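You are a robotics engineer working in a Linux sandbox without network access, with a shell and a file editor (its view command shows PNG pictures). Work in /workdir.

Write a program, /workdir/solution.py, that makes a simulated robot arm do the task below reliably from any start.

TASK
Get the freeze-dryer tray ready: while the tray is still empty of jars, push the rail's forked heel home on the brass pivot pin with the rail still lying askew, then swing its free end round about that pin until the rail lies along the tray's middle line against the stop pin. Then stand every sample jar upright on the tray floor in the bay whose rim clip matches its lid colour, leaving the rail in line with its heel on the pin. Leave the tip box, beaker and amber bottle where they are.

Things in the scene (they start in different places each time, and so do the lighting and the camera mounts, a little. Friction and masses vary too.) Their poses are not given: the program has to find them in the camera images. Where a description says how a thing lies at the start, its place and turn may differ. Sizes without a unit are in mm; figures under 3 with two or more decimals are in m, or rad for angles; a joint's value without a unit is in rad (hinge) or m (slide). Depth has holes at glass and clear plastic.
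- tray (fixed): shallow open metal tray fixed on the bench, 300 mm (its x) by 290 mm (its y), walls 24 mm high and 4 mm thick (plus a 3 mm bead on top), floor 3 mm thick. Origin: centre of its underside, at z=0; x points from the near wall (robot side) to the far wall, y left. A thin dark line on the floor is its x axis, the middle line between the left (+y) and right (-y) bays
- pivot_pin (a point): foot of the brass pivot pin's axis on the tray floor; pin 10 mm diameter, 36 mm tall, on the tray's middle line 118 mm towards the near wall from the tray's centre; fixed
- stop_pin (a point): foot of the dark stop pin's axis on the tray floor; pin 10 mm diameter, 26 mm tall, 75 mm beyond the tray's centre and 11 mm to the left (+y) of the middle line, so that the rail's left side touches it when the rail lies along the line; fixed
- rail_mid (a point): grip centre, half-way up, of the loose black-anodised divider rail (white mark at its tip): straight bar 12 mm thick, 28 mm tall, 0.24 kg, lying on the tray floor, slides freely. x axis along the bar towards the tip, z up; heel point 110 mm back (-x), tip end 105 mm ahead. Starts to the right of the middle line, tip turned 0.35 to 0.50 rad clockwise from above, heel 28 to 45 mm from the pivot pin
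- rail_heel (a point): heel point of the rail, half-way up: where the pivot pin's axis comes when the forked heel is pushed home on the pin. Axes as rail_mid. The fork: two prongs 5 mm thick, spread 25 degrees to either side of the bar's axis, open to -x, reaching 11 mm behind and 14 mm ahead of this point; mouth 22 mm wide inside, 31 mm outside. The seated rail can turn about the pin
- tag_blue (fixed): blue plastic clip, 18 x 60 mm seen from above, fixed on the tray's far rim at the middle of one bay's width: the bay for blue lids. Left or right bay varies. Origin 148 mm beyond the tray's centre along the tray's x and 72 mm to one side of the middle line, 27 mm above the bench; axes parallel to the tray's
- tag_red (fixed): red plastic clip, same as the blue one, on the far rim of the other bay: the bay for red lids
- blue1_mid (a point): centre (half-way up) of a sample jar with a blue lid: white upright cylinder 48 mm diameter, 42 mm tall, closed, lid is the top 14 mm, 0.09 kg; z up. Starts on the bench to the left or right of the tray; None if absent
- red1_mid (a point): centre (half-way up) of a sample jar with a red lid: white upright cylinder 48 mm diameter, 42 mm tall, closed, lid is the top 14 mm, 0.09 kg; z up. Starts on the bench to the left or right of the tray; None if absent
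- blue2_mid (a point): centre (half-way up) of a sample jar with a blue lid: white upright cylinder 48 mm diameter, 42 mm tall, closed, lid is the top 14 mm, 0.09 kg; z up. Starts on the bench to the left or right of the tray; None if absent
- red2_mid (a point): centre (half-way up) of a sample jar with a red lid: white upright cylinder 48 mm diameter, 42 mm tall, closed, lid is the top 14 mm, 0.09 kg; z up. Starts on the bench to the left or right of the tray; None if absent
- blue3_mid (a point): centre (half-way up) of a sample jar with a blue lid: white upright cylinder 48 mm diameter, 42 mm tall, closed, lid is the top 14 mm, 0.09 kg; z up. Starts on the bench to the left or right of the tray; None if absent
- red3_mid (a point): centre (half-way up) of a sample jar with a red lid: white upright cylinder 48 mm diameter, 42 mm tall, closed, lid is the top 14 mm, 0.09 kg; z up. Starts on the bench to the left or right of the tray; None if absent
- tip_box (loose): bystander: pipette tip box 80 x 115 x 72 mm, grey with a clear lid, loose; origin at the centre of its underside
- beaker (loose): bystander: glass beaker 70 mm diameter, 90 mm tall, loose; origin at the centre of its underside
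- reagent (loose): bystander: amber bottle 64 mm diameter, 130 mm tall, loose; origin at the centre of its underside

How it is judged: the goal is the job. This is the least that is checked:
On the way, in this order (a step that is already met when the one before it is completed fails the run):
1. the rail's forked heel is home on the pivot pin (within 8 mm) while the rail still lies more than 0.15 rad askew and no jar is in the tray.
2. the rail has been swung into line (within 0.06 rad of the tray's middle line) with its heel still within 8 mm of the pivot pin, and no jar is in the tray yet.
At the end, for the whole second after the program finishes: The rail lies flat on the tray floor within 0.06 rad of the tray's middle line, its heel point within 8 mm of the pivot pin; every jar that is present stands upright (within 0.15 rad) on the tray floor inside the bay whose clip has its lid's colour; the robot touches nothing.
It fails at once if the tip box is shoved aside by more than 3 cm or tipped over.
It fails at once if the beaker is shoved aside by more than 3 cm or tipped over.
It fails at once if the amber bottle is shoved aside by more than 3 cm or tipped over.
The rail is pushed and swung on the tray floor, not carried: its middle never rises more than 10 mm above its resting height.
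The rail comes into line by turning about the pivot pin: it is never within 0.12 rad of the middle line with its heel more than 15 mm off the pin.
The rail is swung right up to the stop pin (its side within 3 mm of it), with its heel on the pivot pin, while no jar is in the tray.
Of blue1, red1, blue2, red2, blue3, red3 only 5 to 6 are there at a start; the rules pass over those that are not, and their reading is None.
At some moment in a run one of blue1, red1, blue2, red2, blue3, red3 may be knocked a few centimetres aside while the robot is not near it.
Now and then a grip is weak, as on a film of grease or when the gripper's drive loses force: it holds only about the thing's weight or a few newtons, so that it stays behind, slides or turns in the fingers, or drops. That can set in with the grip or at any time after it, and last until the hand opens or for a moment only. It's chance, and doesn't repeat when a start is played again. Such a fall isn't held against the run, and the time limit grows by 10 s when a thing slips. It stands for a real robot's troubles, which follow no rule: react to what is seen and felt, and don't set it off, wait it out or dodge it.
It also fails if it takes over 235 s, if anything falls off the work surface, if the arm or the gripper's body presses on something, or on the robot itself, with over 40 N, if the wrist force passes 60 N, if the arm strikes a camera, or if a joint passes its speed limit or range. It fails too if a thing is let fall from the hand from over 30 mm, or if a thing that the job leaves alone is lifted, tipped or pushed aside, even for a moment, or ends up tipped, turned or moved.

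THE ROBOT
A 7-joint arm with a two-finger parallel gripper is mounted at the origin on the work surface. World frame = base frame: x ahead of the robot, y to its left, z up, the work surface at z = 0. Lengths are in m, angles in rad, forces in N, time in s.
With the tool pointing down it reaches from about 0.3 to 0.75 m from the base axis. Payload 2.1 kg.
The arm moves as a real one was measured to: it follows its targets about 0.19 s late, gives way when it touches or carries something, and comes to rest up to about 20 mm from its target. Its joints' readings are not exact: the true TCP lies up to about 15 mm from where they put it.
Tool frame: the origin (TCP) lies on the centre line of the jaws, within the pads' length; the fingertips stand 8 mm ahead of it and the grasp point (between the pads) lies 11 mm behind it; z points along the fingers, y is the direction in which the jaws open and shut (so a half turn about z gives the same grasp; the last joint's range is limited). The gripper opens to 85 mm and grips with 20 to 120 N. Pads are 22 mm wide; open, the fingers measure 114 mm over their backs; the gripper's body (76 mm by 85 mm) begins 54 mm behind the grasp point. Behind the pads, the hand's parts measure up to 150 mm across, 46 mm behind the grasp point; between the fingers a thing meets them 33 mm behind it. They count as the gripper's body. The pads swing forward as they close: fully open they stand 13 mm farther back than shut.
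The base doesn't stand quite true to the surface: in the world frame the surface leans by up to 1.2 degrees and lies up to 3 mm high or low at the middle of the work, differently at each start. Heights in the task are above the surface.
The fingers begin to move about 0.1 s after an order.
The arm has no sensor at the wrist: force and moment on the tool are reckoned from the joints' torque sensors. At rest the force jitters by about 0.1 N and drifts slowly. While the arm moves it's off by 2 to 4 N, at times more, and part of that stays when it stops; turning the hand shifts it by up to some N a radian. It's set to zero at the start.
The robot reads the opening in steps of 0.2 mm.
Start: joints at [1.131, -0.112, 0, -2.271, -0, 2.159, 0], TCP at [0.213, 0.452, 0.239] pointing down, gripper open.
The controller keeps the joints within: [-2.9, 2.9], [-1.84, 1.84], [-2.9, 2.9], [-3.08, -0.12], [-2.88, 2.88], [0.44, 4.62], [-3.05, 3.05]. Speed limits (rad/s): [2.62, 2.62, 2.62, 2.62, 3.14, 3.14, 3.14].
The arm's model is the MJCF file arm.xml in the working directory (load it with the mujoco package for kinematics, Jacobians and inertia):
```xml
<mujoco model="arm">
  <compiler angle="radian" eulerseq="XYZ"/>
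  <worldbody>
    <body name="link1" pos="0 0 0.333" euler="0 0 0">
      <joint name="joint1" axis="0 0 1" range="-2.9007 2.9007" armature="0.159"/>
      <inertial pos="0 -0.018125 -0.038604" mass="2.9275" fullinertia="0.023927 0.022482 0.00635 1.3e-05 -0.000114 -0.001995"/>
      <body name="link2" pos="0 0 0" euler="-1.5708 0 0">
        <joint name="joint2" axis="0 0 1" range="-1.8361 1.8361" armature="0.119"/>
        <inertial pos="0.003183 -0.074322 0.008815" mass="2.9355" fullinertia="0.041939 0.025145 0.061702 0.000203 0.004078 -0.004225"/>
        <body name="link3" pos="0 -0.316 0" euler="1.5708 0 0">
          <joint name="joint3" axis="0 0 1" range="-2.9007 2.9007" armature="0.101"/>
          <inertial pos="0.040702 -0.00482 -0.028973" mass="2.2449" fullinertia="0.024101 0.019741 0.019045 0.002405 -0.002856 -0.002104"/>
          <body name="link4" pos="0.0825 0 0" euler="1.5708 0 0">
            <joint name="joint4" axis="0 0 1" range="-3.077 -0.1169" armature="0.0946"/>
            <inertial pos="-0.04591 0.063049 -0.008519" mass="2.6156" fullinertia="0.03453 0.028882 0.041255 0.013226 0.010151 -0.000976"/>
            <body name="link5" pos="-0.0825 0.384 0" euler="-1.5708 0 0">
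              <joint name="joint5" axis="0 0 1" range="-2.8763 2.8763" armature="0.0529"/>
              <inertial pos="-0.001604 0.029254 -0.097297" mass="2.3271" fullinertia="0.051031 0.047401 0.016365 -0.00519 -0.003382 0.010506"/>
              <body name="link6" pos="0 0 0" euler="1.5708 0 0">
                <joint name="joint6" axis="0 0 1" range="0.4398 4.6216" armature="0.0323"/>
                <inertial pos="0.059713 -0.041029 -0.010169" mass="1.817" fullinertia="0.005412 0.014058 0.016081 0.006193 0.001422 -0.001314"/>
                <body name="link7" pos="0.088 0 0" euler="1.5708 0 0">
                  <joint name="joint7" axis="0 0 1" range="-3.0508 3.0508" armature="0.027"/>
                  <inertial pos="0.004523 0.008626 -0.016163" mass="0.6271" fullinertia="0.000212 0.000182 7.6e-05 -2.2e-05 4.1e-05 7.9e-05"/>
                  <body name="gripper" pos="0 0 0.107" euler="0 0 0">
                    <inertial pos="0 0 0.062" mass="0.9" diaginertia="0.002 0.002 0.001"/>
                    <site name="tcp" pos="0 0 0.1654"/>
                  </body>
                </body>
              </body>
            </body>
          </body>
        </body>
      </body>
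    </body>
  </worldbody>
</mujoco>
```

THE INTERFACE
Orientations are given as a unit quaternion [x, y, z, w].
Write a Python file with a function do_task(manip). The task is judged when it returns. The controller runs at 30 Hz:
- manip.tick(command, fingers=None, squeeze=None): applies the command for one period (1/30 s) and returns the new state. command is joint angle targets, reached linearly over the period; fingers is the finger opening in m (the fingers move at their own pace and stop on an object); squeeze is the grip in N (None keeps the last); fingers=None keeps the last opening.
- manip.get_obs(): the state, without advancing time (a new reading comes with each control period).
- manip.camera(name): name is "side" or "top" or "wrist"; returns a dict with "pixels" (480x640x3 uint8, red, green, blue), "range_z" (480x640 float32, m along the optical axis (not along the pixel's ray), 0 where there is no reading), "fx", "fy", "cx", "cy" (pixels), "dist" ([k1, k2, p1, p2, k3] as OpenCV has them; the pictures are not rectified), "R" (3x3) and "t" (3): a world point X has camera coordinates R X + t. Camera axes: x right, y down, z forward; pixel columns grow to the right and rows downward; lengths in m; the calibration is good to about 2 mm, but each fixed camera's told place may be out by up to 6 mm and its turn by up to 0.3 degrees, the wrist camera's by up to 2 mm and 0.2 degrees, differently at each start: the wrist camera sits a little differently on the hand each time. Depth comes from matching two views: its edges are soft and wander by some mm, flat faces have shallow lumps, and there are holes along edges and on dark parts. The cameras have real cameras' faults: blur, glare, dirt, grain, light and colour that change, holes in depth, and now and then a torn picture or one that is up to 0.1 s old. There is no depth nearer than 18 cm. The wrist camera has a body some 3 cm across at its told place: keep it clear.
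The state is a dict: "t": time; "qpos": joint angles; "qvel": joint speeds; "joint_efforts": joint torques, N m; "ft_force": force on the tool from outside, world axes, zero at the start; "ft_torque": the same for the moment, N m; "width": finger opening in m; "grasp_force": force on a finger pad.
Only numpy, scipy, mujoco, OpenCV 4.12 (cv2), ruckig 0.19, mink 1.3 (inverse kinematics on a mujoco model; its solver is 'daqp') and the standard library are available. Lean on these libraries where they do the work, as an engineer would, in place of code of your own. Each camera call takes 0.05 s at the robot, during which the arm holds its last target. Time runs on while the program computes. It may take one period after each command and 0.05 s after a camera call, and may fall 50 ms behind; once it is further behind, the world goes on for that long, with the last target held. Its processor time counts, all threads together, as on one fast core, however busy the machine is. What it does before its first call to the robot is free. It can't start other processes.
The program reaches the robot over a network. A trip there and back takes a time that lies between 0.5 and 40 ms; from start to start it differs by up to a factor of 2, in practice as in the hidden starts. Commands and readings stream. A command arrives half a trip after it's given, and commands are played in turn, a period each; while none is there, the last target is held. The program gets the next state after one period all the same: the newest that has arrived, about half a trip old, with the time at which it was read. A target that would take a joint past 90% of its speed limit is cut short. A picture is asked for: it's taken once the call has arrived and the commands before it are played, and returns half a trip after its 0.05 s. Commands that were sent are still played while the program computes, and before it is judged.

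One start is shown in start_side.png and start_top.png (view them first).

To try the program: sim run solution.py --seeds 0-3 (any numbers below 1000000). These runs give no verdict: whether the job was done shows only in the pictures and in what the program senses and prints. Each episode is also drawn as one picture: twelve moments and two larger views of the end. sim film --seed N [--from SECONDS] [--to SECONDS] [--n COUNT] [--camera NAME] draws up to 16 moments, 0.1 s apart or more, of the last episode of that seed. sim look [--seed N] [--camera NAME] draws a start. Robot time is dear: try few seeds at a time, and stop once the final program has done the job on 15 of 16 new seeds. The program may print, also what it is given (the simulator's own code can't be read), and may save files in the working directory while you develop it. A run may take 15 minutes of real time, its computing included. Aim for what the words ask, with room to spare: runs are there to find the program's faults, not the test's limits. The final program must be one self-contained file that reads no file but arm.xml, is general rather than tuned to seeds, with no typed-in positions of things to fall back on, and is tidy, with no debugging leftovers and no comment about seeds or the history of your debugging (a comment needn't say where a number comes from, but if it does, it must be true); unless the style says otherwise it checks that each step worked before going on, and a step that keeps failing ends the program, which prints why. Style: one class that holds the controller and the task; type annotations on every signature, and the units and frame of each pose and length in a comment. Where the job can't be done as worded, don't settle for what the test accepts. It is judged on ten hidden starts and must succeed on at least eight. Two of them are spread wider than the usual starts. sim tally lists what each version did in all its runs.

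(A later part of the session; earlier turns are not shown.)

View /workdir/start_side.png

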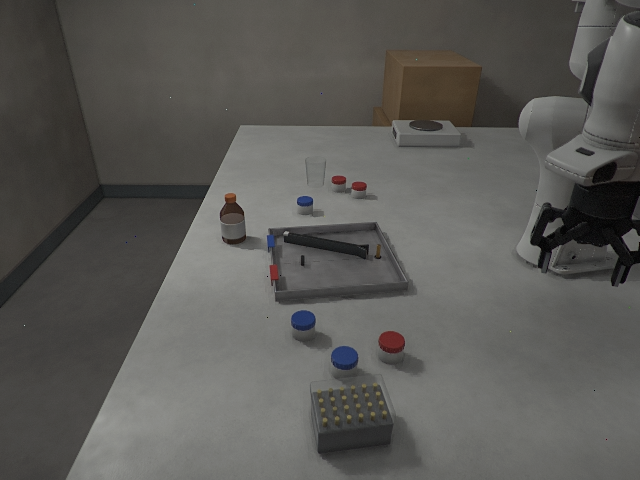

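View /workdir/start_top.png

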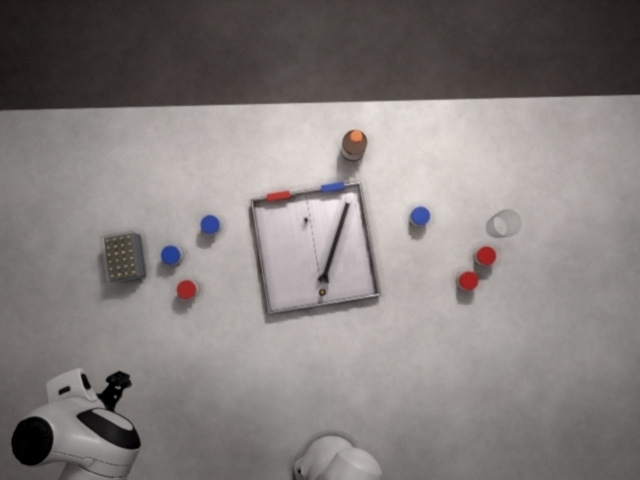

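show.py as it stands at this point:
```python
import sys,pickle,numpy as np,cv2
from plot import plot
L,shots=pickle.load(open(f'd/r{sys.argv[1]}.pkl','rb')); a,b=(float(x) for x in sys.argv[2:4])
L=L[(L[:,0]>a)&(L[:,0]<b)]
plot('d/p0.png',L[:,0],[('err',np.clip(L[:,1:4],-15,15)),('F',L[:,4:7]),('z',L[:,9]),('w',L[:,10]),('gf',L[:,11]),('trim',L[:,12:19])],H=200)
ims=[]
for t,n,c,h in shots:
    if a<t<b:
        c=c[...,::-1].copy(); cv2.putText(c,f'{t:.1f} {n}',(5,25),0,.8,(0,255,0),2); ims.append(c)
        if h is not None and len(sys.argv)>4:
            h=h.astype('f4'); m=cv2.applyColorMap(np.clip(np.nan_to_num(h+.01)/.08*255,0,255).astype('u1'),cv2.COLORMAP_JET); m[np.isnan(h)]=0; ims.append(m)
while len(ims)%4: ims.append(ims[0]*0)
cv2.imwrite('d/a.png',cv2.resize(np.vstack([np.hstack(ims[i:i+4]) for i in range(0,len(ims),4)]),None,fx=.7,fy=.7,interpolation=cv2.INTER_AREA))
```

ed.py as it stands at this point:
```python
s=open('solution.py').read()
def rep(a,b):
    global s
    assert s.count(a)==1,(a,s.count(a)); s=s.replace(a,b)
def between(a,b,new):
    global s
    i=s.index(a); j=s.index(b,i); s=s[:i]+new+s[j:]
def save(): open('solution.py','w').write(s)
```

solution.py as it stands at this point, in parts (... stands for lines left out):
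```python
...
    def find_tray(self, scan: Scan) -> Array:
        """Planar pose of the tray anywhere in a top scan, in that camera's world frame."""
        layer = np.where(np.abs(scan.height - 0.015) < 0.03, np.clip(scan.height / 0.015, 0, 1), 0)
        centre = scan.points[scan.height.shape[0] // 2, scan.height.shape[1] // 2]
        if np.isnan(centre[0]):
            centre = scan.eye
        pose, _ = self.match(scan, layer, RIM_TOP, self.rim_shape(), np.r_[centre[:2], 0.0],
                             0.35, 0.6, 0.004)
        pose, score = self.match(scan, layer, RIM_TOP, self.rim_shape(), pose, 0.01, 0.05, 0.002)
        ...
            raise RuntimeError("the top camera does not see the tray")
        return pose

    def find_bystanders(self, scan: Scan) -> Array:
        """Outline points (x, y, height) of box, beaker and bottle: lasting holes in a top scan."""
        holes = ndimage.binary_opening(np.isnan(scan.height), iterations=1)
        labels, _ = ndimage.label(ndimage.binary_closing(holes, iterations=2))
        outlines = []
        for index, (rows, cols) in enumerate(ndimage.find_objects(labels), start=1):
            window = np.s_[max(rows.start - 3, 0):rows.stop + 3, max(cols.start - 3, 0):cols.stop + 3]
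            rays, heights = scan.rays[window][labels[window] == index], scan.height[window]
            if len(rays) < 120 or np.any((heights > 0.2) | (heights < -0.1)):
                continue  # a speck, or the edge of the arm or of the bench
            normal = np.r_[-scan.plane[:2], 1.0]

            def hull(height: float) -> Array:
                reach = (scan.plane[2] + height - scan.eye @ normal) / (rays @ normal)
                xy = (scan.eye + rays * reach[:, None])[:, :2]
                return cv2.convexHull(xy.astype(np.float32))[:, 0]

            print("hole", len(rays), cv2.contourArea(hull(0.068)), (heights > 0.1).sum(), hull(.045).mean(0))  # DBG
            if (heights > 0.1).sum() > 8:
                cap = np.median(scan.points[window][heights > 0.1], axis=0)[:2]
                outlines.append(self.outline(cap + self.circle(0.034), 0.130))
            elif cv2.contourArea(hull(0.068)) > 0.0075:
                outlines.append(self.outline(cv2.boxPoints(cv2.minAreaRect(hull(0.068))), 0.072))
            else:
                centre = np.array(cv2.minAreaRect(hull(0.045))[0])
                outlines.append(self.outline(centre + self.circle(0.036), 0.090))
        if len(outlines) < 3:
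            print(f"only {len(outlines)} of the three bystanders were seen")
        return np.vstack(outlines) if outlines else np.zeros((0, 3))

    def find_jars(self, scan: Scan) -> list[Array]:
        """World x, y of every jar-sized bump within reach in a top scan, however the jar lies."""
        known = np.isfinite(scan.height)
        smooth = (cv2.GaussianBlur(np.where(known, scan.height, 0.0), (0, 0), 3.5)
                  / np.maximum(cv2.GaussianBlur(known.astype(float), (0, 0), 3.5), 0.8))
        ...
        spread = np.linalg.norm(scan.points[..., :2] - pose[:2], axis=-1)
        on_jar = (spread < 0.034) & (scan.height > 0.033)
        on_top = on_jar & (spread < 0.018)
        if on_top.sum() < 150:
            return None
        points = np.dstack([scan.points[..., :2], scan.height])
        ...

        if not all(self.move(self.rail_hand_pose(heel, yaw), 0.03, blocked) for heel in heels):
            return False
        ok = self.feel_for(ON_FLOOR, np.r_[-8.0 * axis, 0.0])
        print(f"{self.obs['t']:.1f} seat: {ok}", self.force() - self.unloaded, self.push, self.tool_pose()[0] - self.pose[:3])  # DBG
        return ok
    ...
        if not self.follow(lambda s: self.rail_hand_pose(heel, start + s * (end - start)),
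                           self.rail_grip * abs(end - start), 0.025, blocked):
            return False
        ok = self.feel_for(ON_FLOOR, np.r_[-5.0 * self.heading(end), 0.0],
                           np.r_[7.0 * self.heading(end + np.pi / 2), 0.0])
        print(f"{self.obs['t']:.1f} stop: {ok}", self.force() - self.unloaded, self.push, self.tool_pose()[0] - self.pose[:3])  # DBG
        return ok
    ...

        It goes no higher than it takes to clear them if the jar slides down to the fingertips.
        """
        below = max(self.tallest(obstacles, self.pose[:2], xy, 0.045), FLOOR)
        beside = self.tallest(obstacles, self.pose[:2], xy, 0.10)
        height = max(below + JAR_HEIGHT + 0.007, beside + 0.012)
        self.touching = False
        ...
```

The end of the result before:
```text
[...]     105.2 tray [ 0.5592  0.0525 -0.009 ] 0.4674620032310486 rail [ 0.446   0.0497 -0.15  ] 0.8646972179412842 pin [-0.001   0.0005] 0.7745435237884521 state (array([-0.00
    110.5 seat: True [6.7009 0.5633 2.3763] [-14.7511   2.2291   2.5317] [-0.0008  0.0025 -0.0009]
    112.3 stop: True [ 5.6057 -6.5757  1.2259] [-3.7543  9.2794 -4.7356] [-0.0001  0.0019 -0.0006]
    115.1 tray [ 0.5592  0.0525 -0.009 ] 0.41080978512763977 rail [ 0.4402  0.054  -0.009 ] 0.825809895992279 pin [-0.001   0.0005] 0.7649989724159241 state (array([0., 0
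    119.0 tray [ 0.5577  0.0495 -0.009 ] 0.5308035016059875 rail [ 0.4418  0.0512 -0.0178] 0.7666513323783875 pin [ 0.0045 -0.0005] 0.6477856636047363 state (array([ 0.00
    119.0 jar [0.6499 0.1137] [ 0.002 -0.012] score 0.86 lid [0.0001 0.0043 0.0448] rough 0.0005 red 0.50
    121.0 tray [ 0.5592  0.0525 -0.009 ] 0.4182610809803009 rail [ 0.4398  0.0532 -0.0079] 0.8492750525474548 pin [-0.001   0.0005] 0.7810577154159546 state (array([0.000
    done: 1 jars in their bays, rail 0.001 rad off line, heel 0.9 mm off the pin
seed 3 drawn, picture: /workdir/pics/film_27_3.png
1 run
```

```bash
cd /workdir; sim film --seed 51 --from 94 --to 99.5 --n 12 --camera wrist; python show.py 51 90 105; python - <<'E'
import pickle,numpy as np,cv2
L,sh=pickle.load(open('d/r51.pkl','rb'))
from scipy import ndimage
for t,n,c,h in sh:
    if n=='top':
        m=ndimage.binary_opening(np.isnan(h[200:320,110:210])); print(round(t),m.sum(),np.round(ndimage.center_of_mass(m),2))
E
```

View /workdir/d/p0.png

```text
picture: /workdir/pics/part_1_51.png
0 1539 [54.21 47.64]
20 1539 [54.21 47.64]
33 1539 [54.21 47.64]
46 1539 [54.21 47.64]
61 1535 [53.86 47.81]
76 1538 [53.92 47.82]
91 1535 [53.86 47.81]
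107 1544 [53.86 47.73]
```

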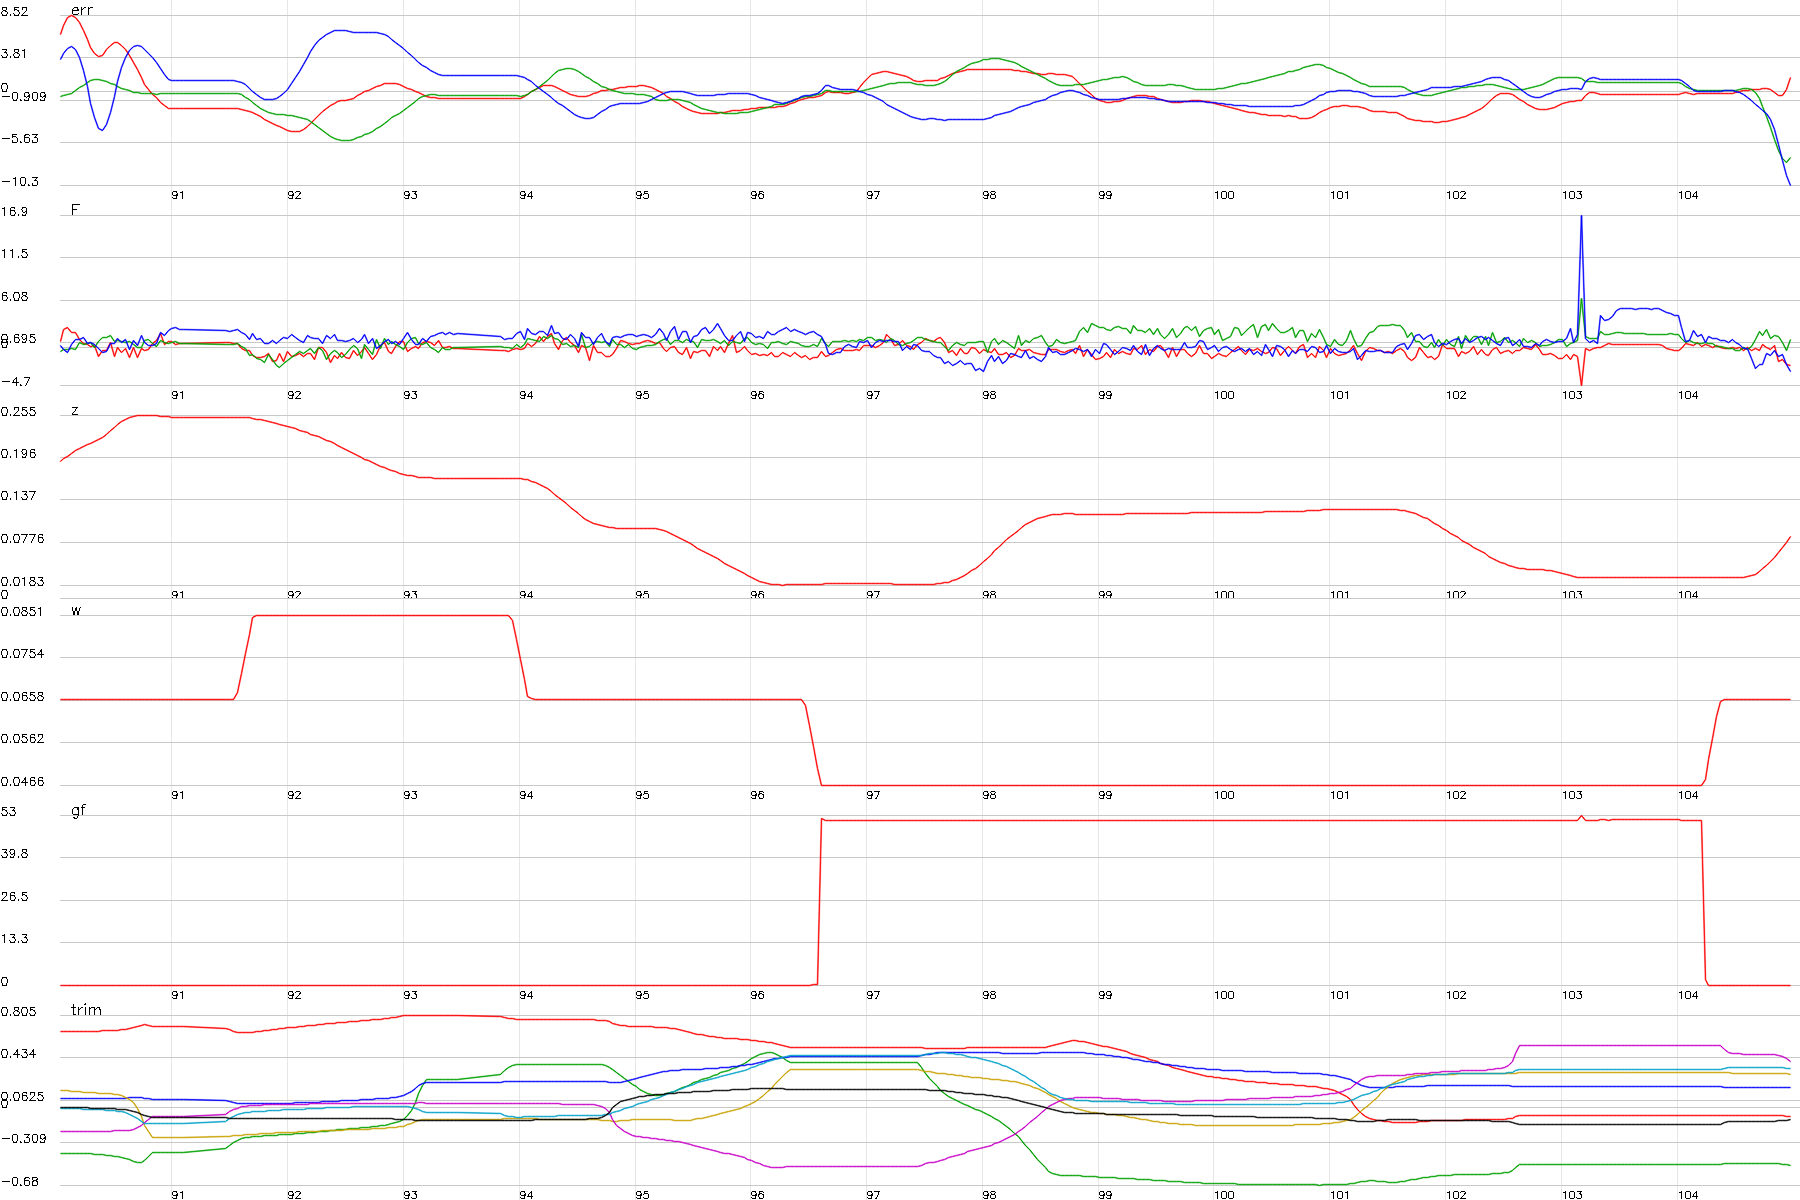

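```bash
cd /workdir; python - <<'E'
from ed import *
between("    def find_bystanders","    def find_jars",'''    def find_bystanders(self, scan: Scan) -> Array:
        """Outline points (x, y, height) of the bystanders, in a top scan's own world frame.

        The bottle is known by its tall cap, box and beaker by the lasting holes they make in depth.
        """
        outlines = []
        arm = ndimage.maximum_filter(scan.height > 0.2, size=15)
        caps, count = ndimage.label(ndimage.binary_opening((scan.height > 0.1) & ~arm))
        for index in range(1, count + 1):
            cap = scan.points[caps == index][:, :2]
            if 20 < len(cap) < 400:
                outlines.append(self.outline(np.median(cap, axis=0) + self.circle(0.034), 0.130))

        holes = ndimage.binary_closing(ndimage.binary_opening(np.isnan(scan.height)), iterations=2)
        labels, _ = ndimage.label(holes)
        steep = ndimage.maximum_filter(np.abs(scan.height) > 0.1, size=7)
        normal = np.r_[-scan.plane[:2], 1.0]
        for index, window in enumerate(ndimage.find_objects(labels), start=1):
            hole = labels[window] == index
            if hole.sum() < 200 or steep[window][hole].any():
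                continue  # a speck, the bottle, or the edge of the arm or of the bench
            rays = scan.rays[window][hole]
            depths = (scan.plane[2] + np.array([[0.068], [0.045]]) - scan.eye @ normal) / (rays @ normal)
            as_box, as_beaker = (scan.eye + depths[..., None] * rays)[..., :2].astype(np.float32)
            if cv2.contourArea(cv2.convexHull(as_box)) > 0.0075:
                outlines.append(self.outline(cv2.boxPoints(cv2.minAreaRect(as_box)), 0.072))
            else:
                outlines.append(self.outline(cv2.minAreaRect(as_beaker)[0] + self.circle(0.036), 0.090))
        if len(outlines) < 3:
            print(f"only {len(outlines)} of the three bystanders were seen")
        return np.vstack([np.zeros((0, 3)), *outlines])

''')
rep("        if on_top.sum() < 150:","        if on_top.sum() < 150 or np.median(scan.height[on_top]) > 0.095:")
rep('''        below = max(self.tallest(obstacles, self.pose[:2], xy, 0.045), FLOOR)
''','''        under_way = self.pose[:2] + 0.05 * (xy - self.pose[:2])
        below = max(self.tallest(obstacles, under_way, xy, 0.045), FLOOR)
''')
rep('''        centre = scan.points[scan.height.shape[0] // 2, scan.height.shape[1] // 2]
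        if np.isnan(centre[0]):
            centre = scan.eye
''','''        centre = scan.eye - scan.rot[2] * scan.eye[2] / scan.rot[2, 2]  # where the camera points
''')
rep('''        ok = self.feel_for(ON_FLOOR, np.r_[-8''','''        return self.feel_for(ON_FLOOR, np.r_[-8''')
rep('''        ok = self.feel_for(ON_FLOOR, np.r_[-5.0 * self.heading(end), 0.0],
''','''        return self.feel_for(ON_FLOOR, np.r_[-5.0 * self.heading(end), 0.0],
  ''')
import ed
ed.s=''.join(l for l in ed.s.splitlines(True) if '# DBG' not in l and l!='        return ok\n')
save()
E
awk 'length>100{print FILENAME": "FNR": "length}' solution.py; cat solution.py
```

```text
solution.py: 233: 102
solution.py: 248: 102
solution.py: 335: 103
solution.py: 369: 101
solution.py: 451: 105
solution.py: 456: 104
solution.py: 490: 101
solution.py: 525: 104
solution.py: 601: 103
solution.py: 617: 103
solution.py: 648: 102
solution.py: 782: 102
solution.py: 805: 104
solution.py: 844: 105
solution.py: 850: 102
solution.py: 867: 102
solution.py: 871: 101
solution.py: 874: 101
solution.py: 948: 101
"""Seat the divider rail of a freeze-dryer tray and sort the sample jars into its bays.

Things are located by matching their outlines to fused depth pictures: coarsely with the top
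camera, then closely with the wrist camera. Colour only tells red from blue.

Lengths are in m, angles in rad, forces in N, times in s. Frames:
  world  the base frame as the joint readings and the wrist camera give it
  tray   origin at the tray's centre, x towards the far wall, y left
  rail   origin at the heel point, x towards the tip
  tool   origin at the TCP, z along the fingers, y along the jaws' travel
A planar pose is (x, y, yaw). A height is measured from the bench surface. A plane (a, b, c) is
the bench surface z = a x + b y + c in the world frame. A hand pose is (x, y, z, a, b, yaw, tilt):
the TCP in the world frame, the slopes of the plane the tool stands square to, the heading of the
tool's x axis, and its turn about the jaws' axis, which lifts the camera's side.
"""
from collections import deque
from collections.abc import Callable
from types import SimpleNamespace
from typing import Any

import cv2
import mink
import mujoco
import numpy as np
import ruckig
from scipy import ndimage, optimize
from scipy.spatial.transform import Rotation

Array = np.ndarray
Scan = SimpleNamespace  # fused pictures from one camera, see TrayLoader.scan
Jar = SimpleNamespace   # one jar seen from close by, see TrayLoader.examine_jar

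DT = 1 / 30  # s, control period

# The arm as a spring, damper and friction model, fitted to recorded moves.
JOINT_STIFFNESS = np.array([78.0, 51.0, 54.0, 34.0, 49.0, 47.0, 16.0])    # N m/rad
JOINT_DAMPING = np.array([9.2, 9.2, 6.7, 7.7, 4.0, 4.6, 1.9])             # N m s/rad
JOINT_FRICTION = np.array([1.15, 1.22, 0.68, 0.87, 1.14, 1.08, 0.44])     # N m
JOINT_BIAS = np.array([-0.18, 0.07, 0.50, -0.20, 0.21, 0.17, 0.01])       # N m
TOOL_STIFFNESS = np.repeat([295.0, 14.0], 3)                              # N/m, N m/rad
TOOL_DAMPING = np.repeat([23.0, 1.9], 3)                                  # N s/m, N m s/rad
SAG_WEIGHT = 3.8                                                          # N at the TCP
LAG_TICKS = 3                                                             # periods

# Sizes of things, m.
TRAY_HALF = np.array([0.148, 0.143])  # to the middle of the walls, tray frame
FLOOR, RIM_TOP, RAIL_TOP, PIN_TOP = 0.003, 0.027, 0.031, 0.039  # heights
PIVOT = np.array([-0.118, 0.0])       # tray frame
CLIP = np.array([0.148, 0.072])       # left clip, tray frame
RAIL_LENGTH, RAIL_HALF_WIDTH = 0.215, 0.006
JAR_RADIUS, JAR_HEIGHT = 0.024, 0.042

# How the job is done, m.
HOVER = 0.175            # TCP height for close looks and empty-handed travel, above everything
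OVERVIEW = 0.37          # TCP height from which the wrist camera sees the whole tray
PARK_RADIUS = 0.30       # from the base; drawn in so far, the arm is out of the top camera's way
RAIL_GRIPS = (0.110, 0.085, 0.135, 0.060, 0.160)  # from the heel, along the rail; best first
LINE_UP = 0.021          # from the pin to the heel when the fork's mouth is just short of the pin
RAIL_GRIP_HEIGHT = 0.020  # TCP height
JAR_GRIP_HEIGHT = 0.023  # TCP above the jar's base
OPEN, JAR_OPENING, TIGHT_OPENING, RAIL_OPENING = 0.085, 0.066, 0.058, 0.042
SQUEEZE = 50.0           # N
ON_FLOOR = np.array([0.0, 0.0, -1.5])  # N, world; keeps the held rail on the tray floor
ROOM = 0.014             # clearance round the hand that counts as ample
UPRIGHT = 0.2            # rad; a jar tilted by more has fallen
LEAN = 0.3               # rad; tilts the hand away from a tall neighbour
RIGHTING_TILT = 1.08     # rad; tips a jar well past its balance point
TRIES = 5


class TrayLoader:
    """The arm's controller, its perception and the task."""

    def __init__(self, manip: Any) -> None:
        self.manip = manip
        self.model = mujoco.MjModel.from_xml_path("arm.xml")
        self.data = mujoco.MjData(self.model)
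        self.ik = mink.Configuration(self.model)
        self.tool_task = mink.FrameTask("tcp", "site", position_cost=1.0, orientation_cost=0.3)
        self.elbow_task = mink.PostureTask(self.model, cost=np.eye(7)[2] * 0.02)
        self.elbow_task.set_target(np.zeros(7))
        self.ik_limits = [mink.ConfigurationLimit(self.model, min_distance_from_limits=0.06)]

        self.obs = manip.get_obs()
        self.ik.update(self.obs["qpos"])
        self.path = deque([self.ik.q] * (LAG_TICKS + 1), maxlen=LAG_TICKS + 1)  # joint references
        self.forces = deque([self.obs["ft_force"]], maxlen=5)
        pos, rot = self.tool_pose()
        self.pose = np.r_[pos, 0, 0, np.arctan2(rot[1, 0], rot[0, 0]), 0]  # reference hand pose
        self.push = np.zeros(3)                # force the tool is to exert, world
        self.unloaded = np.zeros(3)            # force reading just before the last grip, world
        self.trim = np.zeros(7)                # integral term, N m
        self.touching = False                  # the integral term rests while in contact
        self.opening = OPEN

        self.tray = np.zeros(3)                # planar pose, world
        self.rail = np.zeros(3)                # planar pose, world
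        self.rail_grip = RAIL_GRIPS[0]         # from the heel to the hand, along the rail
        self.pin = np.zeros(2)                 # pivot pin, world x, y
        self.plane = np.zeros(3)               # the bench under the tray
        self.top_frame = np.zeros(3)           # planar pose of the top camera's world frame
        self.bystanders = np.zeros((0, 3))     # outline points: world x, y, and height
        self.bay: dict[str, int] = {}          # lid colour -> sign of the bay's tray y
        self.stowed: list[Array] = []          # world x, y of jars known to stand in their bay
        self.mishap = False                    # a jar may have fallen over

    # ------------------------------------------------------------------ geometry

    @staticmethod
    def heading(yaw: float) -> Array:
        """Horizontal unit vector (x, y) at the given yaw."""
        return np.array([np.cos(yaw), np.sin(yaw)])

    @staticmethod
    def wrap(angle: Any) -> Any:
        """The same angle within -pi to pi."""
        return (angle + np.pi) % (2 * np.pi) - np.pi

    @staticmethod
    def to_world(pose: Array, points: Array) -> Array:
        """Points (..., 2) in the frame of a planar pose, in the world frame."""
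        c, s = np.cos(pose[2]), np.sin(pose[2])
        return np.asarray(points) @ np.array([[c, s], [-s, c]]) + pose[:2]

    @staticmethod
    def to_local(pose: Array, points: Array) -> Array:
        """World points (..., 2) in the frame of a planar pose."""
        c, s = np.cos(pose[2]), np.sin(pose[2])
        return (points - pose[:2]) @ np.array([[c, -s], [s, c]])

    @staticmethod
    def above(plane: Array, xy: Array, height: float) -> Array:
        """World points (..., 3) at a height above the bench at world xy (..., 2)."""
        return np.concatenate([xy, (xy @ plane[:2] + plane[2] + height)[..., None]], axis=-1)

    def hand_pose(self, plane: Array, xy: Array, height: float, yaw: float,
                  tilt: float = 0.0) -> Array:
        """Hand pose with the TCP at a height above world xy, kept within the arm's range."""
        xy = xy * min(1.0, (0.088 + np.sqrt(0.705**2 - (height - 0.061)**2)) / np.linalg.norm(xy))
        azimuth = np.arctan2(xy[1], xy[0])
        yaw = azimuth + np.clip(self.wrap(yaw - azimuth), -2.9, 2.9)
        return np.r_[self.above(plane, xy, height), plane[:2], yaw, tilt]

    @staticmethod
    def circle(radius: float) -> Array:
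        """Outline (n, 2) of a circle round the origin."""
        angles = np.linspace(0, 2 * np.pi, 32, endpoint=False)
        return radius * np.c_[np.cos(angles), np.sin(angles)]

    @staticmethod
    def box(x0: float, x1: float, y0: float, y1: float) -> Array:
        """Corners (4, 2) of an axis-parallel rectangle."""
        return np.array([[x0, y0], [x1, y0], [x1, y1], [x0, y1]])

    @staticmethod
    def outline(corners: Array, height: float) -> Array:
        """Obstacle points (x, y, height) at most 5 mm apart round a polygon."""
        edges = zip(corners, np.roll(corners, -1, axis=0))
        xy = np.vstack([np.linspace(a, b, int(np.linalg.norm(b - a) / 0.005) + 1, endpoint=False)
                        for a, b in edges])
        return np.c_[xy, np.full(len(xy), height)]

    # ------------------------------------------------------------------ controller

    def tool_pose(self) -> tuple[Array, Array]:
        """Measured TCP position and rotation, world."""
        self.data.qpos[:] = self.obs["qpos"]
        mujoco.mj_kinematics(self.model, self.data)
        return self.data.site_xpos[0].copy(), self.data.site_xmat[0].reshape(3, 3).copy()

    def force(self) -> Array:
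        """Smoothed outside force on the tool, world."""
        return np.mean(self.forces, axis=0)

    def tick(self, resting: bool = False) -> None:
        """Track the reference pose for one period.

        The joint targets lead the reference by the spring deflection that inertia, damping,
        friction and the wanted push call for. When resting, friction is left to hold the arm.
        """
        a, b, yaw, tilt = self.pose[3:]
        rot = Rotation.from_rotvec([b, -a, 0.0]) * Rotation.from_euler("xyz", [np.pi, tilt, yaw])
        self.tool_task.set_target(mink.SE3(np.r_[np.roll(rot.as_quat(), 1), self.pose[:3]]))
        for _ in range(3):
            step = mink.solve_ik(self.ik, [self.tool_task, self.elbow_task], 1.0, "daqp",
                                 damping=1e-6, limits=self.ik_limits)
            self.ik.integrate_inplace(step, 1.0)
        q, previous = self.ik.q, self.path[-1]
        velocity = (q - previous) / DT
        acceleration = (q - 2 * previous + self.path[-2]) / DT**2
        error = self.path[-LAG_TICKS] - self.obs["qpos"]
        self.path.append(q)

        jac = np.zeros((6, 7))
        mujoco.mj_jacSite(self.model, self.ik.data, jac[:3], jac[3:], 0)
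        stiffness = np.diag(JOINT_STIFFNESS) + jac.T * TOOL_STIFFNESS @ jac
        damping = np.diag(JOINT_DAMPING) + jac.T * TOOL_DAMPING @ jac
        self.data.qpos[:], self.data.qvel[:], self.data.qacc[:] = q, velocity, acceleration
        mujoco.mj_inverse(self.model, self.data)
        torque = self.data.qfrc_inverse - self.data.qfrc_bias + damping @ velocity
        torque += jac[:3].T @ (self.push + [0.0, 0.0, SAG_WEIGHT]) + JOINT_BIAS
        if not resting:
            torque += 0.9 * JOINT_FRICTION * np.tanh((velocity + 4.0 * error) / 0.02)
            if not self.touching:
                self.trim += 1.5 * DT * stiffness @ error / (1 + (np.abs(velocity).max() / 0.15)**2)
                self.trim = np.clip(self.trim, -0.7 * JOINT_FRICTION, 0.7 * JOINT_FRICTION)
        target = (q + previous) / 2 + np.linalg.solve(stiffness, torque + self.trim)
        low, high = self.model.jnt_range.T
        self.obs = self.manip.tick(np.clip(target, low + 0.03, high - 0.03),
                                   fingers=self.opening, squeeze=SQUEEZE)
        self.forces.append(self.obs["ft_force"])

    def wait(self, seconds: float, resting: bool = False) -> None:
        """Hold the reference pose."""
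        for _ in range(round(seconds / DT)):
            self.tick(resting)

    def settle(self, tolerance: float = 0.0015) -> None:
        """Give the TCP up to a second to come within the tolerance (m) of its reference."""
        self.wait(LAG_TICKS * DT)
        for _ in range(30):
            if np.linalg.norm(self.tool_pose()[0] - self.pose[:3]) < tolerance:
                return
            self.tick()

    def follow(self, pose_at: Callable[[float], Array], length: float, speed: float,
               abort: Callable[[], bool] | None = None) -> bool:
        """Follow the hand poses pose_at(0 to 1), a path of the given length (m), at speed (m/s).

        Brakes and returns False as soon as abort() is true.
        """
        length = max(length, 1e-4)
        timing, state, out = ruckig.Ruckig(1, DT), ruckig.InputParameter(1), ruckig.OutputParameter(1)
        state.target_position, state.max_velocity = [length], [speed]
        state.max_acceleration, state.max_jerk = [max(0.3, 2.2 * speed)], [5.0]
        aborted, result = False, ruckig.Result.Working
        while result == ruckig.Result.Working:
            if not aborted and abort is not None and abort():
                aborted = True
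                state.control_interface = ruckig.ControlInterface.Velocity
                state.max_acceleration, state.max_jerk = [2.0], [25.0]
            result = timing.update(state, out)
            out.pass_to_input(state)
            self.pose = pose_at(min(out.new_position[0] / length, 1.0))
            self.tick()
        return not aborted

    def move(self, goal: Array, speed: float = 0.45, abort: Callable[[], bool] | None = None) -> bool:
        """Move straight to a hand pose; returns False if aborted."""
        start, change = self.pose, goal - self.pose
        length = max(np.linalg.norm(change[:3]), 0.22 * abs(change[5]), 0.35 * abs(change[6]))
        return self.follow(lambda s: start + s * change, length, speed, abort)

    def move_to_height(self, plane: Array, height: float, speed: float = 0.3,
                       abort: Callable[[], bool] | None = None) -> bool:
        """Move the TCP straight up or down to a height; returns False if aborted."""
        goal = np.r_[self.above(plane, self.pose[:2], height), self.pose[3:]]
        return self.move(goal, speed, abort)

    def bump_guard(self, limit: float) -> Callable[[], bool]:
        """A test of whether the force on the tool has changed by more than limit (N) from now."""
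        rest = self.force()
        return lambda: bool(np.linalg.norm(self.force() - rest) > limit)

    def press(self, push: Array, seconds: float) -> None:
        """Ramp the force that the tool exerts (world) to a new value."""
        for self.push in np.linspace(self.push, push, round(seconds / DT) + 1)[1:]:
            self.tick()

    def bear(self, *wanted: Array) -> bool:
        """One step of force control towards exerting each of some square-on forces (world).

        Returns True if all of them are nearly reached.
        """
        reached = True
        for force in wanted:
            lacking = 1 - (self.unloaded - self.force()) @ force / (force @ force)
            self.push = np.clip(self.push + 0.09 * lacking * force, -20.0, 20.0)
            reached &= bool(lacking * np.linalg.norm(force) < 2.0)
< truncated lines 299-726 >
...nge(TRIES + 1):
            self.look_at_rail()
            pin, askew = self.rail_state()
            if np.linalg.norm(pin) < 0.005 and abs(askew) < (0.025 if at_stop else tolerance):
                return attempt > 0
            if attempt == TRIES:
                break
            if attempt:
                print(f"rail not set yet: heel {1000 * np.linalg.norm(pin):.0f} mm off the pin, "
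                      f"{askew:.2f} rad askew")
            at_stop = self.grip_rail() and self.seat_rail() and self.swing_rail()
            self.release(RAIL_OPENING)
            self.move_to_height(self.plane, HOVER - 0.02)
            if at_stop:
                self.rail = np.r_[self.pin, self.tray[2]]
        raise RuntimeError("the rail could not be set on the pivot pin and against the stop pin")

    # ------------------------------------------------------------------ the jars

    def is_stowed(self, jar: Jar) -> bool:
        """Whether a jar stands upright on the floor of its own bay, clear of the rail's place."""
        return bool(jar.tilt < 0.15 and self.in_tray(jar.xy) and jar.height < JAR_HEIGHT / 2 + 0.008
                    and self.bay[jar.colour] * self.to_local(self.tray, jar.xy)[1] > 0.034)

    def holds_jar(self) -> bool:
        """Whether the fingers are still held apart by a jar."""
        return self.obs["width"] > 0.038

    def choose_slot(self, colour: str, obstacles: Array, yaw: float) -> tuple[Array, float]:
        """A free place in a bay (world x, y), far end first, and the hand's yaw there."""
        best = (-np.inf, np.zeros(2), yaw)
        for y in (0.074, 0.092, 0.056):
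            for x in np.linspace(0.088, -0.110, 10):
                xy = self.to_world(self.tray, np.array([x, y * self.bay[colour]]))
                free = np.linalg.norm(obstacles[:, :2] - xy, axis=1).min() - JAR_RADIUS
                if free < 0.006:
                    continue
                slot_yaw, gap = self.best_yaw(obstacles, xy, FLOOR + JAR_GRIP_HEIGHT, JAR_OPENING,
                                              yaw, self.pose[6])
                room = min(gap, free - 0.014)
                if room >= ROOM:
                    return xy, slot_yaw
                best = max(best, (room, xy, slot_yaw), key=lambda slot: slot[0])
        if best[0] == -np.inf:
            raise RuntimeError(f"there is no room left in the {colour} bay")
        return best[1:]

    def choose_clearing(self, obstacles: Array, near: Array) -> Array:
        """World x, y on the bench with room behind it, away from the base, for a tilted hand."""
        spots = [0.42 * self.heading(azimuth) for azimuth in np.linspace(-1.35, 1.35, 28)]
        spots = [xy for xy in spots if self.tallest(obstacles, 0.9 * xy, 1.7 * xy, 0.13) == 0]
        if not spots:
            raise RuntimeError("there is no clear place on the bench to stand a fallen jar up")
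        return min(spots, key=lambda xy: np.linalg.norm(xy - near))

    def pick(self, plane: Array, grasp: Array, opening: float, obstacles: Array) -> bool:
        """Come straight down to a hand pose with the given opening (m) and grip the jar there."""
        clear = self.tallest(obstacles, self.pose[:2], grasp[:2], 0.10) + 0.03
        self.opening = opening
        self.move(np.r_[self.above(plane, grasp[:2], max(clear, 0.085)), grasp[3:]], 0.35)
        self.settle()
        if not self.move(grasp, 0.09, self.bump_guard(9.0)):
            print("the hand met something on its way down to a jar")
            return False
        self.settle(0.002)
        return self.grip(0.038, 0.056)

    def ease_away(self, bystanders: Array) -> None:
        """Draw the held jar away from bystander points (world) that it could brush as it rises."""
        away = self.pose[:2] - bystanders[:, :2]
        apart = np.linalg.norm(away, axis=1)
        if apart.min(initial=1.0) < JAR_RADIUS + 0.010:
            step = away[apart.argmin()] * (JAR_RADIUS + 0.014 - apart.min()) / apart.min()
            self.move(self.pose + np.r_[step, 0.003, np.zeros(4)], 0.04, self.bump_guard(6.0))

    def carry(self, plane: Array, goal_plane: Array, xy: Array, yaw: float, obstacles: Array) -> bool:
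        """Carry the jar over the obstacles to above a world x, y; False if it is lost on the way.

        It goes no higher than it takes to clear them if the jar slides down to the fingertips.
        """
        under_way = self.pose[:2] + 0.05 * (xy - self.pose[:2])
        below = max(self.tallest(obstacles, under_way, xy, 0.045), FLOOR)
        beside = self.tallest(obstacles, self.pose[:2], xy, 0.10)
        height = max(below + JAR_HEIGHT + 0.007, beside + 0.012)
        self.touching = False
        for lift in (0.0, 0.03, 0.06):
            if not self.move_to_height(plane, height + lift, 0.15, lambda: not self.holds_jar()):
                return False
            bumped = self.bump_guard(12.0)
            goal = self.hand_pose(goal_plane, xy, height + lift, yaw, self.pose[6])
            if self.move(goal, 0.25, lambda: bumped() or not self.holds_jar()):
                self.settle(0.003)
                return self.holds_jar()
            if not self.holds_jar():
                return False
        raise RuntimeError("the carried jar keeps running into something")

    def set_down(self, plane: Array, height: float) -> bool:
        """Lower the held jar until it bears on the surface, due at a TCP height; False if not there."""
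        guard = self.bump_guard(7.0)
        if self.move_to_height(plane, height + 0.012, 0.10, guard):
            self.touching = True
            self.move_to_height(plane, height - 0.002, 0.04, guard)
        self.press(np.array([0.0, 0.0, -4.0]), 0.2)
        self.wait(0.25)
        early = self.tool_pose()[0][2] - self.above(plane, self.pose[:2], height)[2]
        if early < 0.026:
            return True
        self.press(np.zeros(3), 0.2)
        return False

    def stow(self, jar: Jar, plane: Array, obstacles: Array) -> bool:
        """Stand the held, upright jar in its bay."""
        for _ in range(3):
            wanted = self.tray[2] + np.clip(self.wrap(self.pose[5] - self.tray[2]), -0.8, 0.8)
            xy, yaw = self.choose_slot(jar.colour, obstacles, wanted)
            if not self.carry(plane, self.plane, xy, yaw, obstacles):
                return False
            if self.set_down(self.plane, FLOOR + JAR_GRIP_HEIGHT):
                if self.holds_jar():
                    self.stowed.append(xy)
                return self.holds_jar()
            print("the place in the bay is taken; trying another")
            plane = self.plane
            taken = self.outline(xy + self.circle(JAR_RADIUS + 0.015), JAR_HEIGHT + FLOOR)
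            obstacles = np.vstack([obstacles, taken, np.r_[xy, JAR_HEIGHT + FLOOR]])
        raise RuntimeError("a jar could not be set down in its bay")

    def stand_up(self, jar: Jar, plane: Array, obstacles: Array, tilt: float) -> bool:
        """Take the held, fallen jar to a clear place and set it down turned lid upwards by tilt."""
        xy = self.choose_clearing(obstacles, jar.xy)
        yaw = np.arctan2(xy[1], xy[0])
        if not self.carry(plane, plane, xy, yaw, obstacles):
            return False
        self.move(self.hand_pose(plane, xy, 0.06, yaw, tilt), 0.25)
        self.settle(0.003)
        left = jar.tilt - tilt
        self.set_down(plane, abs(np.cos(left)) * JAR_HEIGHT / 2 + abs(np.sin(left)) * JAR_RADIUS - 0.003)
        return self.holds_jar()

    def plan_grasp(self, jar: Jar, obstacles: Array, plane: Array) -> tuple[Array, float, float]:
        """Hand pose and opening (m) for taking a jar, and the tilt to give it if it has fallen."""
        azimuth = np.arctan2(jar.xy[1], jar.xy[0])
        height, righting = jar.height + JAR_GRIP_HEIGHT - JAR_HEIGHT / 2, min(jar.tilt, RIGHTING_TILT)
        # Ways to take it, best first: yaw, leeway in yaw, the hand's tilt, the jar's tilt to come.
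        if jar.tilt < UPRIGHT:
            ways = [(azimuth, np.pi / 2, lean, 0.0) for lean in (0.0, LEAN, -LEAN)]
        elif jar.tilt > np.pi - UPRIGHT:
            ways = [(azimuth, np.pi / 2, 0.0, righting)]
        else:  # with the lid on the camera's side, or else by its ends just to get it into the open
            height = jar.height - 0.003
            by_ends = azimuth + self.wrap(2 * (jar.heading + np.pi / 2 - azimuth)) / 2
            ways = [(jar.heading + np.pi, 0.0, 0.0, righting), (by_ends, 0.0, 0.0, 0.0)]
        plans = []
        for opening in (JAR_OPENING, TIGHT_OPENING):
            for wanted, leeway, lean, tilt in ways:
                yaw, gap = self.best_yaw(obstacles, jar.xy, height, opening, wanted, lean, leeway)
                merit = min(gap, 0.009 if jar.tilt < UPRIGHT else 0.002)
                if jar.tilt >= UPRIGHT and tilt:
                    merit *= 2
                plans.append((merit, self.hand_pose(plane, jar.xy, height, yaw, lean), opening, tilt))
        return max(plans, key=lambda plan: plan[0])[1:]

    def handle_jar(self, xy: Array, others: list[Array]) -> bool:
        """Look closely at the jar near a world x, y, and stow it or stand it up; True on success."""
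        mapped = self.obstacles(others)
        yaw, _ = self.best_yaw(mapped, xy, JAR_GRIP_HEIGHT, JAR_OPENING, np.arctan2(xy[1], xy[0]))
        scan = self.look_from(self.hand_pose(self.plane, xy + 0.035 * self.heading(yaw), HOVER, yaw))
        jar = self.examine_jar(scan, xy)
        if jar is None:
            print("no jar where the top camera saw one")
            return False
        if self.is_stowed(jar):
            self.stowed.append(xy)
            return True

        # Move the bystanders to agree with the close look, and add what that look shows.
        upright = jar.tilt < UPRIGHT
        bystanders = mapped[:len(self.bystanders)]
        if upright and np.linalg.norm(jar.xy - xy) < 0.018:
            bystanders[:, :2] += jar.xy - xy
        raised = ndimage.binary_erosion(scan.height > 0.012, iterations=2)
        seen = np.dstack([scan.points[..., :2], scan.height])[::3, ::3][raised[::3, ::3]]
        seen = seen[np.linalg.norm(seen[:, :2] - jar.xy, axis=1) > (0.033 if upright else 0.038)]
        nearby = np.vstack([mapped, seen])
        grasp, opening, tilt = self.plan_grasp(jar, nearby, scan.plane)
        if self.clearance(bystanders, jar.xy, jar.height, grasp[5], opening, grasp[6]) < 0.002:
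            print("no room for the fingers between a jar and a bystander")
            return False

        done = self.pick(scan.plane, grasp, opening, nearby)
        if done:
            self.ease_away(bystanders)
            done = (self.stow(jar, scan.plane, mapped) if upright
                    else self.stand_up(jar, scan.plane, mapped, tilt))
            if not done:
                print("a jar slipped from the fingers")
        self.mishap |= not (done and upright)
        self.release(JAR_OPENING if done else opening)
        if self.pose[6] > LEAN:  # back the tilted fingers away from the jar before they rise
            back = np.r_[np.sin(self.pose[6]) * self.heading(self.pose[5]), np.cos(self.pose[6])]
            self.move(self.pose + np.r_[0.06 * back, np.zeros(4)], 0.15)
        self.move_to_height(scan.plane, HOVER, 0.35)
        return done

    def sort_jars(self, count: int) -> None:
        """Stow jars, those with most room round them first, until count of them are stowed."""
        failures: list[Array] = []
        park = 0.0
        for _ in range(count + 4 * TRIES):
            jars = self.survey_jars(park)
            waiting = [i for i, xy in enumerate(jars) if not self.among(xy, self.stowed)]
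            if not waiting:
                if len(jars) >= count:
                    return
                print(f"only {len(jars)} of {count} jars are seen; looking again")
                park = -0.9 * np.sign(park) if park else 0.9
                continue

            def urgency(i: int) -> float:
                around = self.obstacles(jars[:i] + jars[i + 1:])
                _, gap = self.best_yaw(around, jars[i], JAR_GRIP_HEIGHT, JAR_OPENING, 0.0)
                failed = sum(self.among(jars[i], [xy]) for xy in failures)
                return (min(gap, ROOM) - 0.02 * np.linalg.norm(jars[i] - self.tray[:2])
                        + 0.02 * self.in_tray(jars[i]) - 0.01 * failed)

            i = max(waiting, key=urgency)
            if sum(self.among(jars[i], [xy]) for xy in failures) >= TRIES:
                raise RuntimeError(f"the jar at {np.round(jars[i], 2)} could not be moved")
            if not self.handle_jar(jars[i], jars[:i] + jars[i + 1:]):
                failures.append(jars[i])
        raise RuntimeError(f"only {len(self.stowed)} of {count} jars could be stowed")

    # ------------------------------------------------------------------ the task

    def run(self) -> None:
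        """Do the whole job; raises RuntimeError with the reason if a step keeps failing."""
        top = self.scan("top", 7)
        self.tray, self.plane = self.find_tray(top), top.plane
        seen_from_top = self.tray[:2]
        overview = self.look_at_tray()
        patch = np.dstack(np.meshgrid(np.linspace(-0.005, 0.005, 5), np.linspace(-0.022, 0.022, 15)))
        left, right = (
            self.redness(overview, self.sample(overview, overview.colour, self.to_world(
                self.tray, CLIP * [1, side] + patch), RIM_TOP)).mean() for side in (1, -1))
        if abs(left - right) < 0.05:
            raise RuntimeError("the colours of the bays' clips cannot be told apart")
        self.bay = {"red": 1, "blue": -1} if left > right else {"red": -1, "blue": 1}

        self.set_rail(0.0)
        # The two cameras disagree mostly by a turn about the base.
        turn = np.arctan2(*self.tray[1::-1]) - np.arctan2(*seen_from_top[::-1])
        self.top_frame = np.r_[self.to_world(np.r_[self.tray[:2], turn], -seen_from_top), turn]
        self.bystanders = self.find_bystanders(top)
        self.bystanders[:, :2] = self.to_world(self.top_frame, self.bystanders[:, :2])
        count = int(np.clip(len(self.find_jars(top)), 5, 6))

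        for _ in range(TRIES):
            self.sort_jars(count)
            overview = self.look_at_tray()
            jars = [self.examine_jar(overview, xy) for xy in self.stowed]
            self.stowed = [xy for xy, jar in zip(self.stowed, jars) if jar and self.is_stowed(jar)]
            if not self.set_rail(0.03) and len(self.stowed) == len(jars):
                pin, askew = self.rail_state()
                print(f"done: {len(jars)} jars in their bays, rail {abs(askew):.3f} rad off line, "
                      f"heel {1000 * np.linalg.norm(pin):.1f} mm off the pin")
                return
        raise RuntimeError("the finished tray keeps failing its check")


def do_task(manip: Any) -> None:
    """Entry point."""
    try:
        TrayLoader(manip).run()
    except RuntimeError as reason:
        print(f"stopped: {reason}")
```

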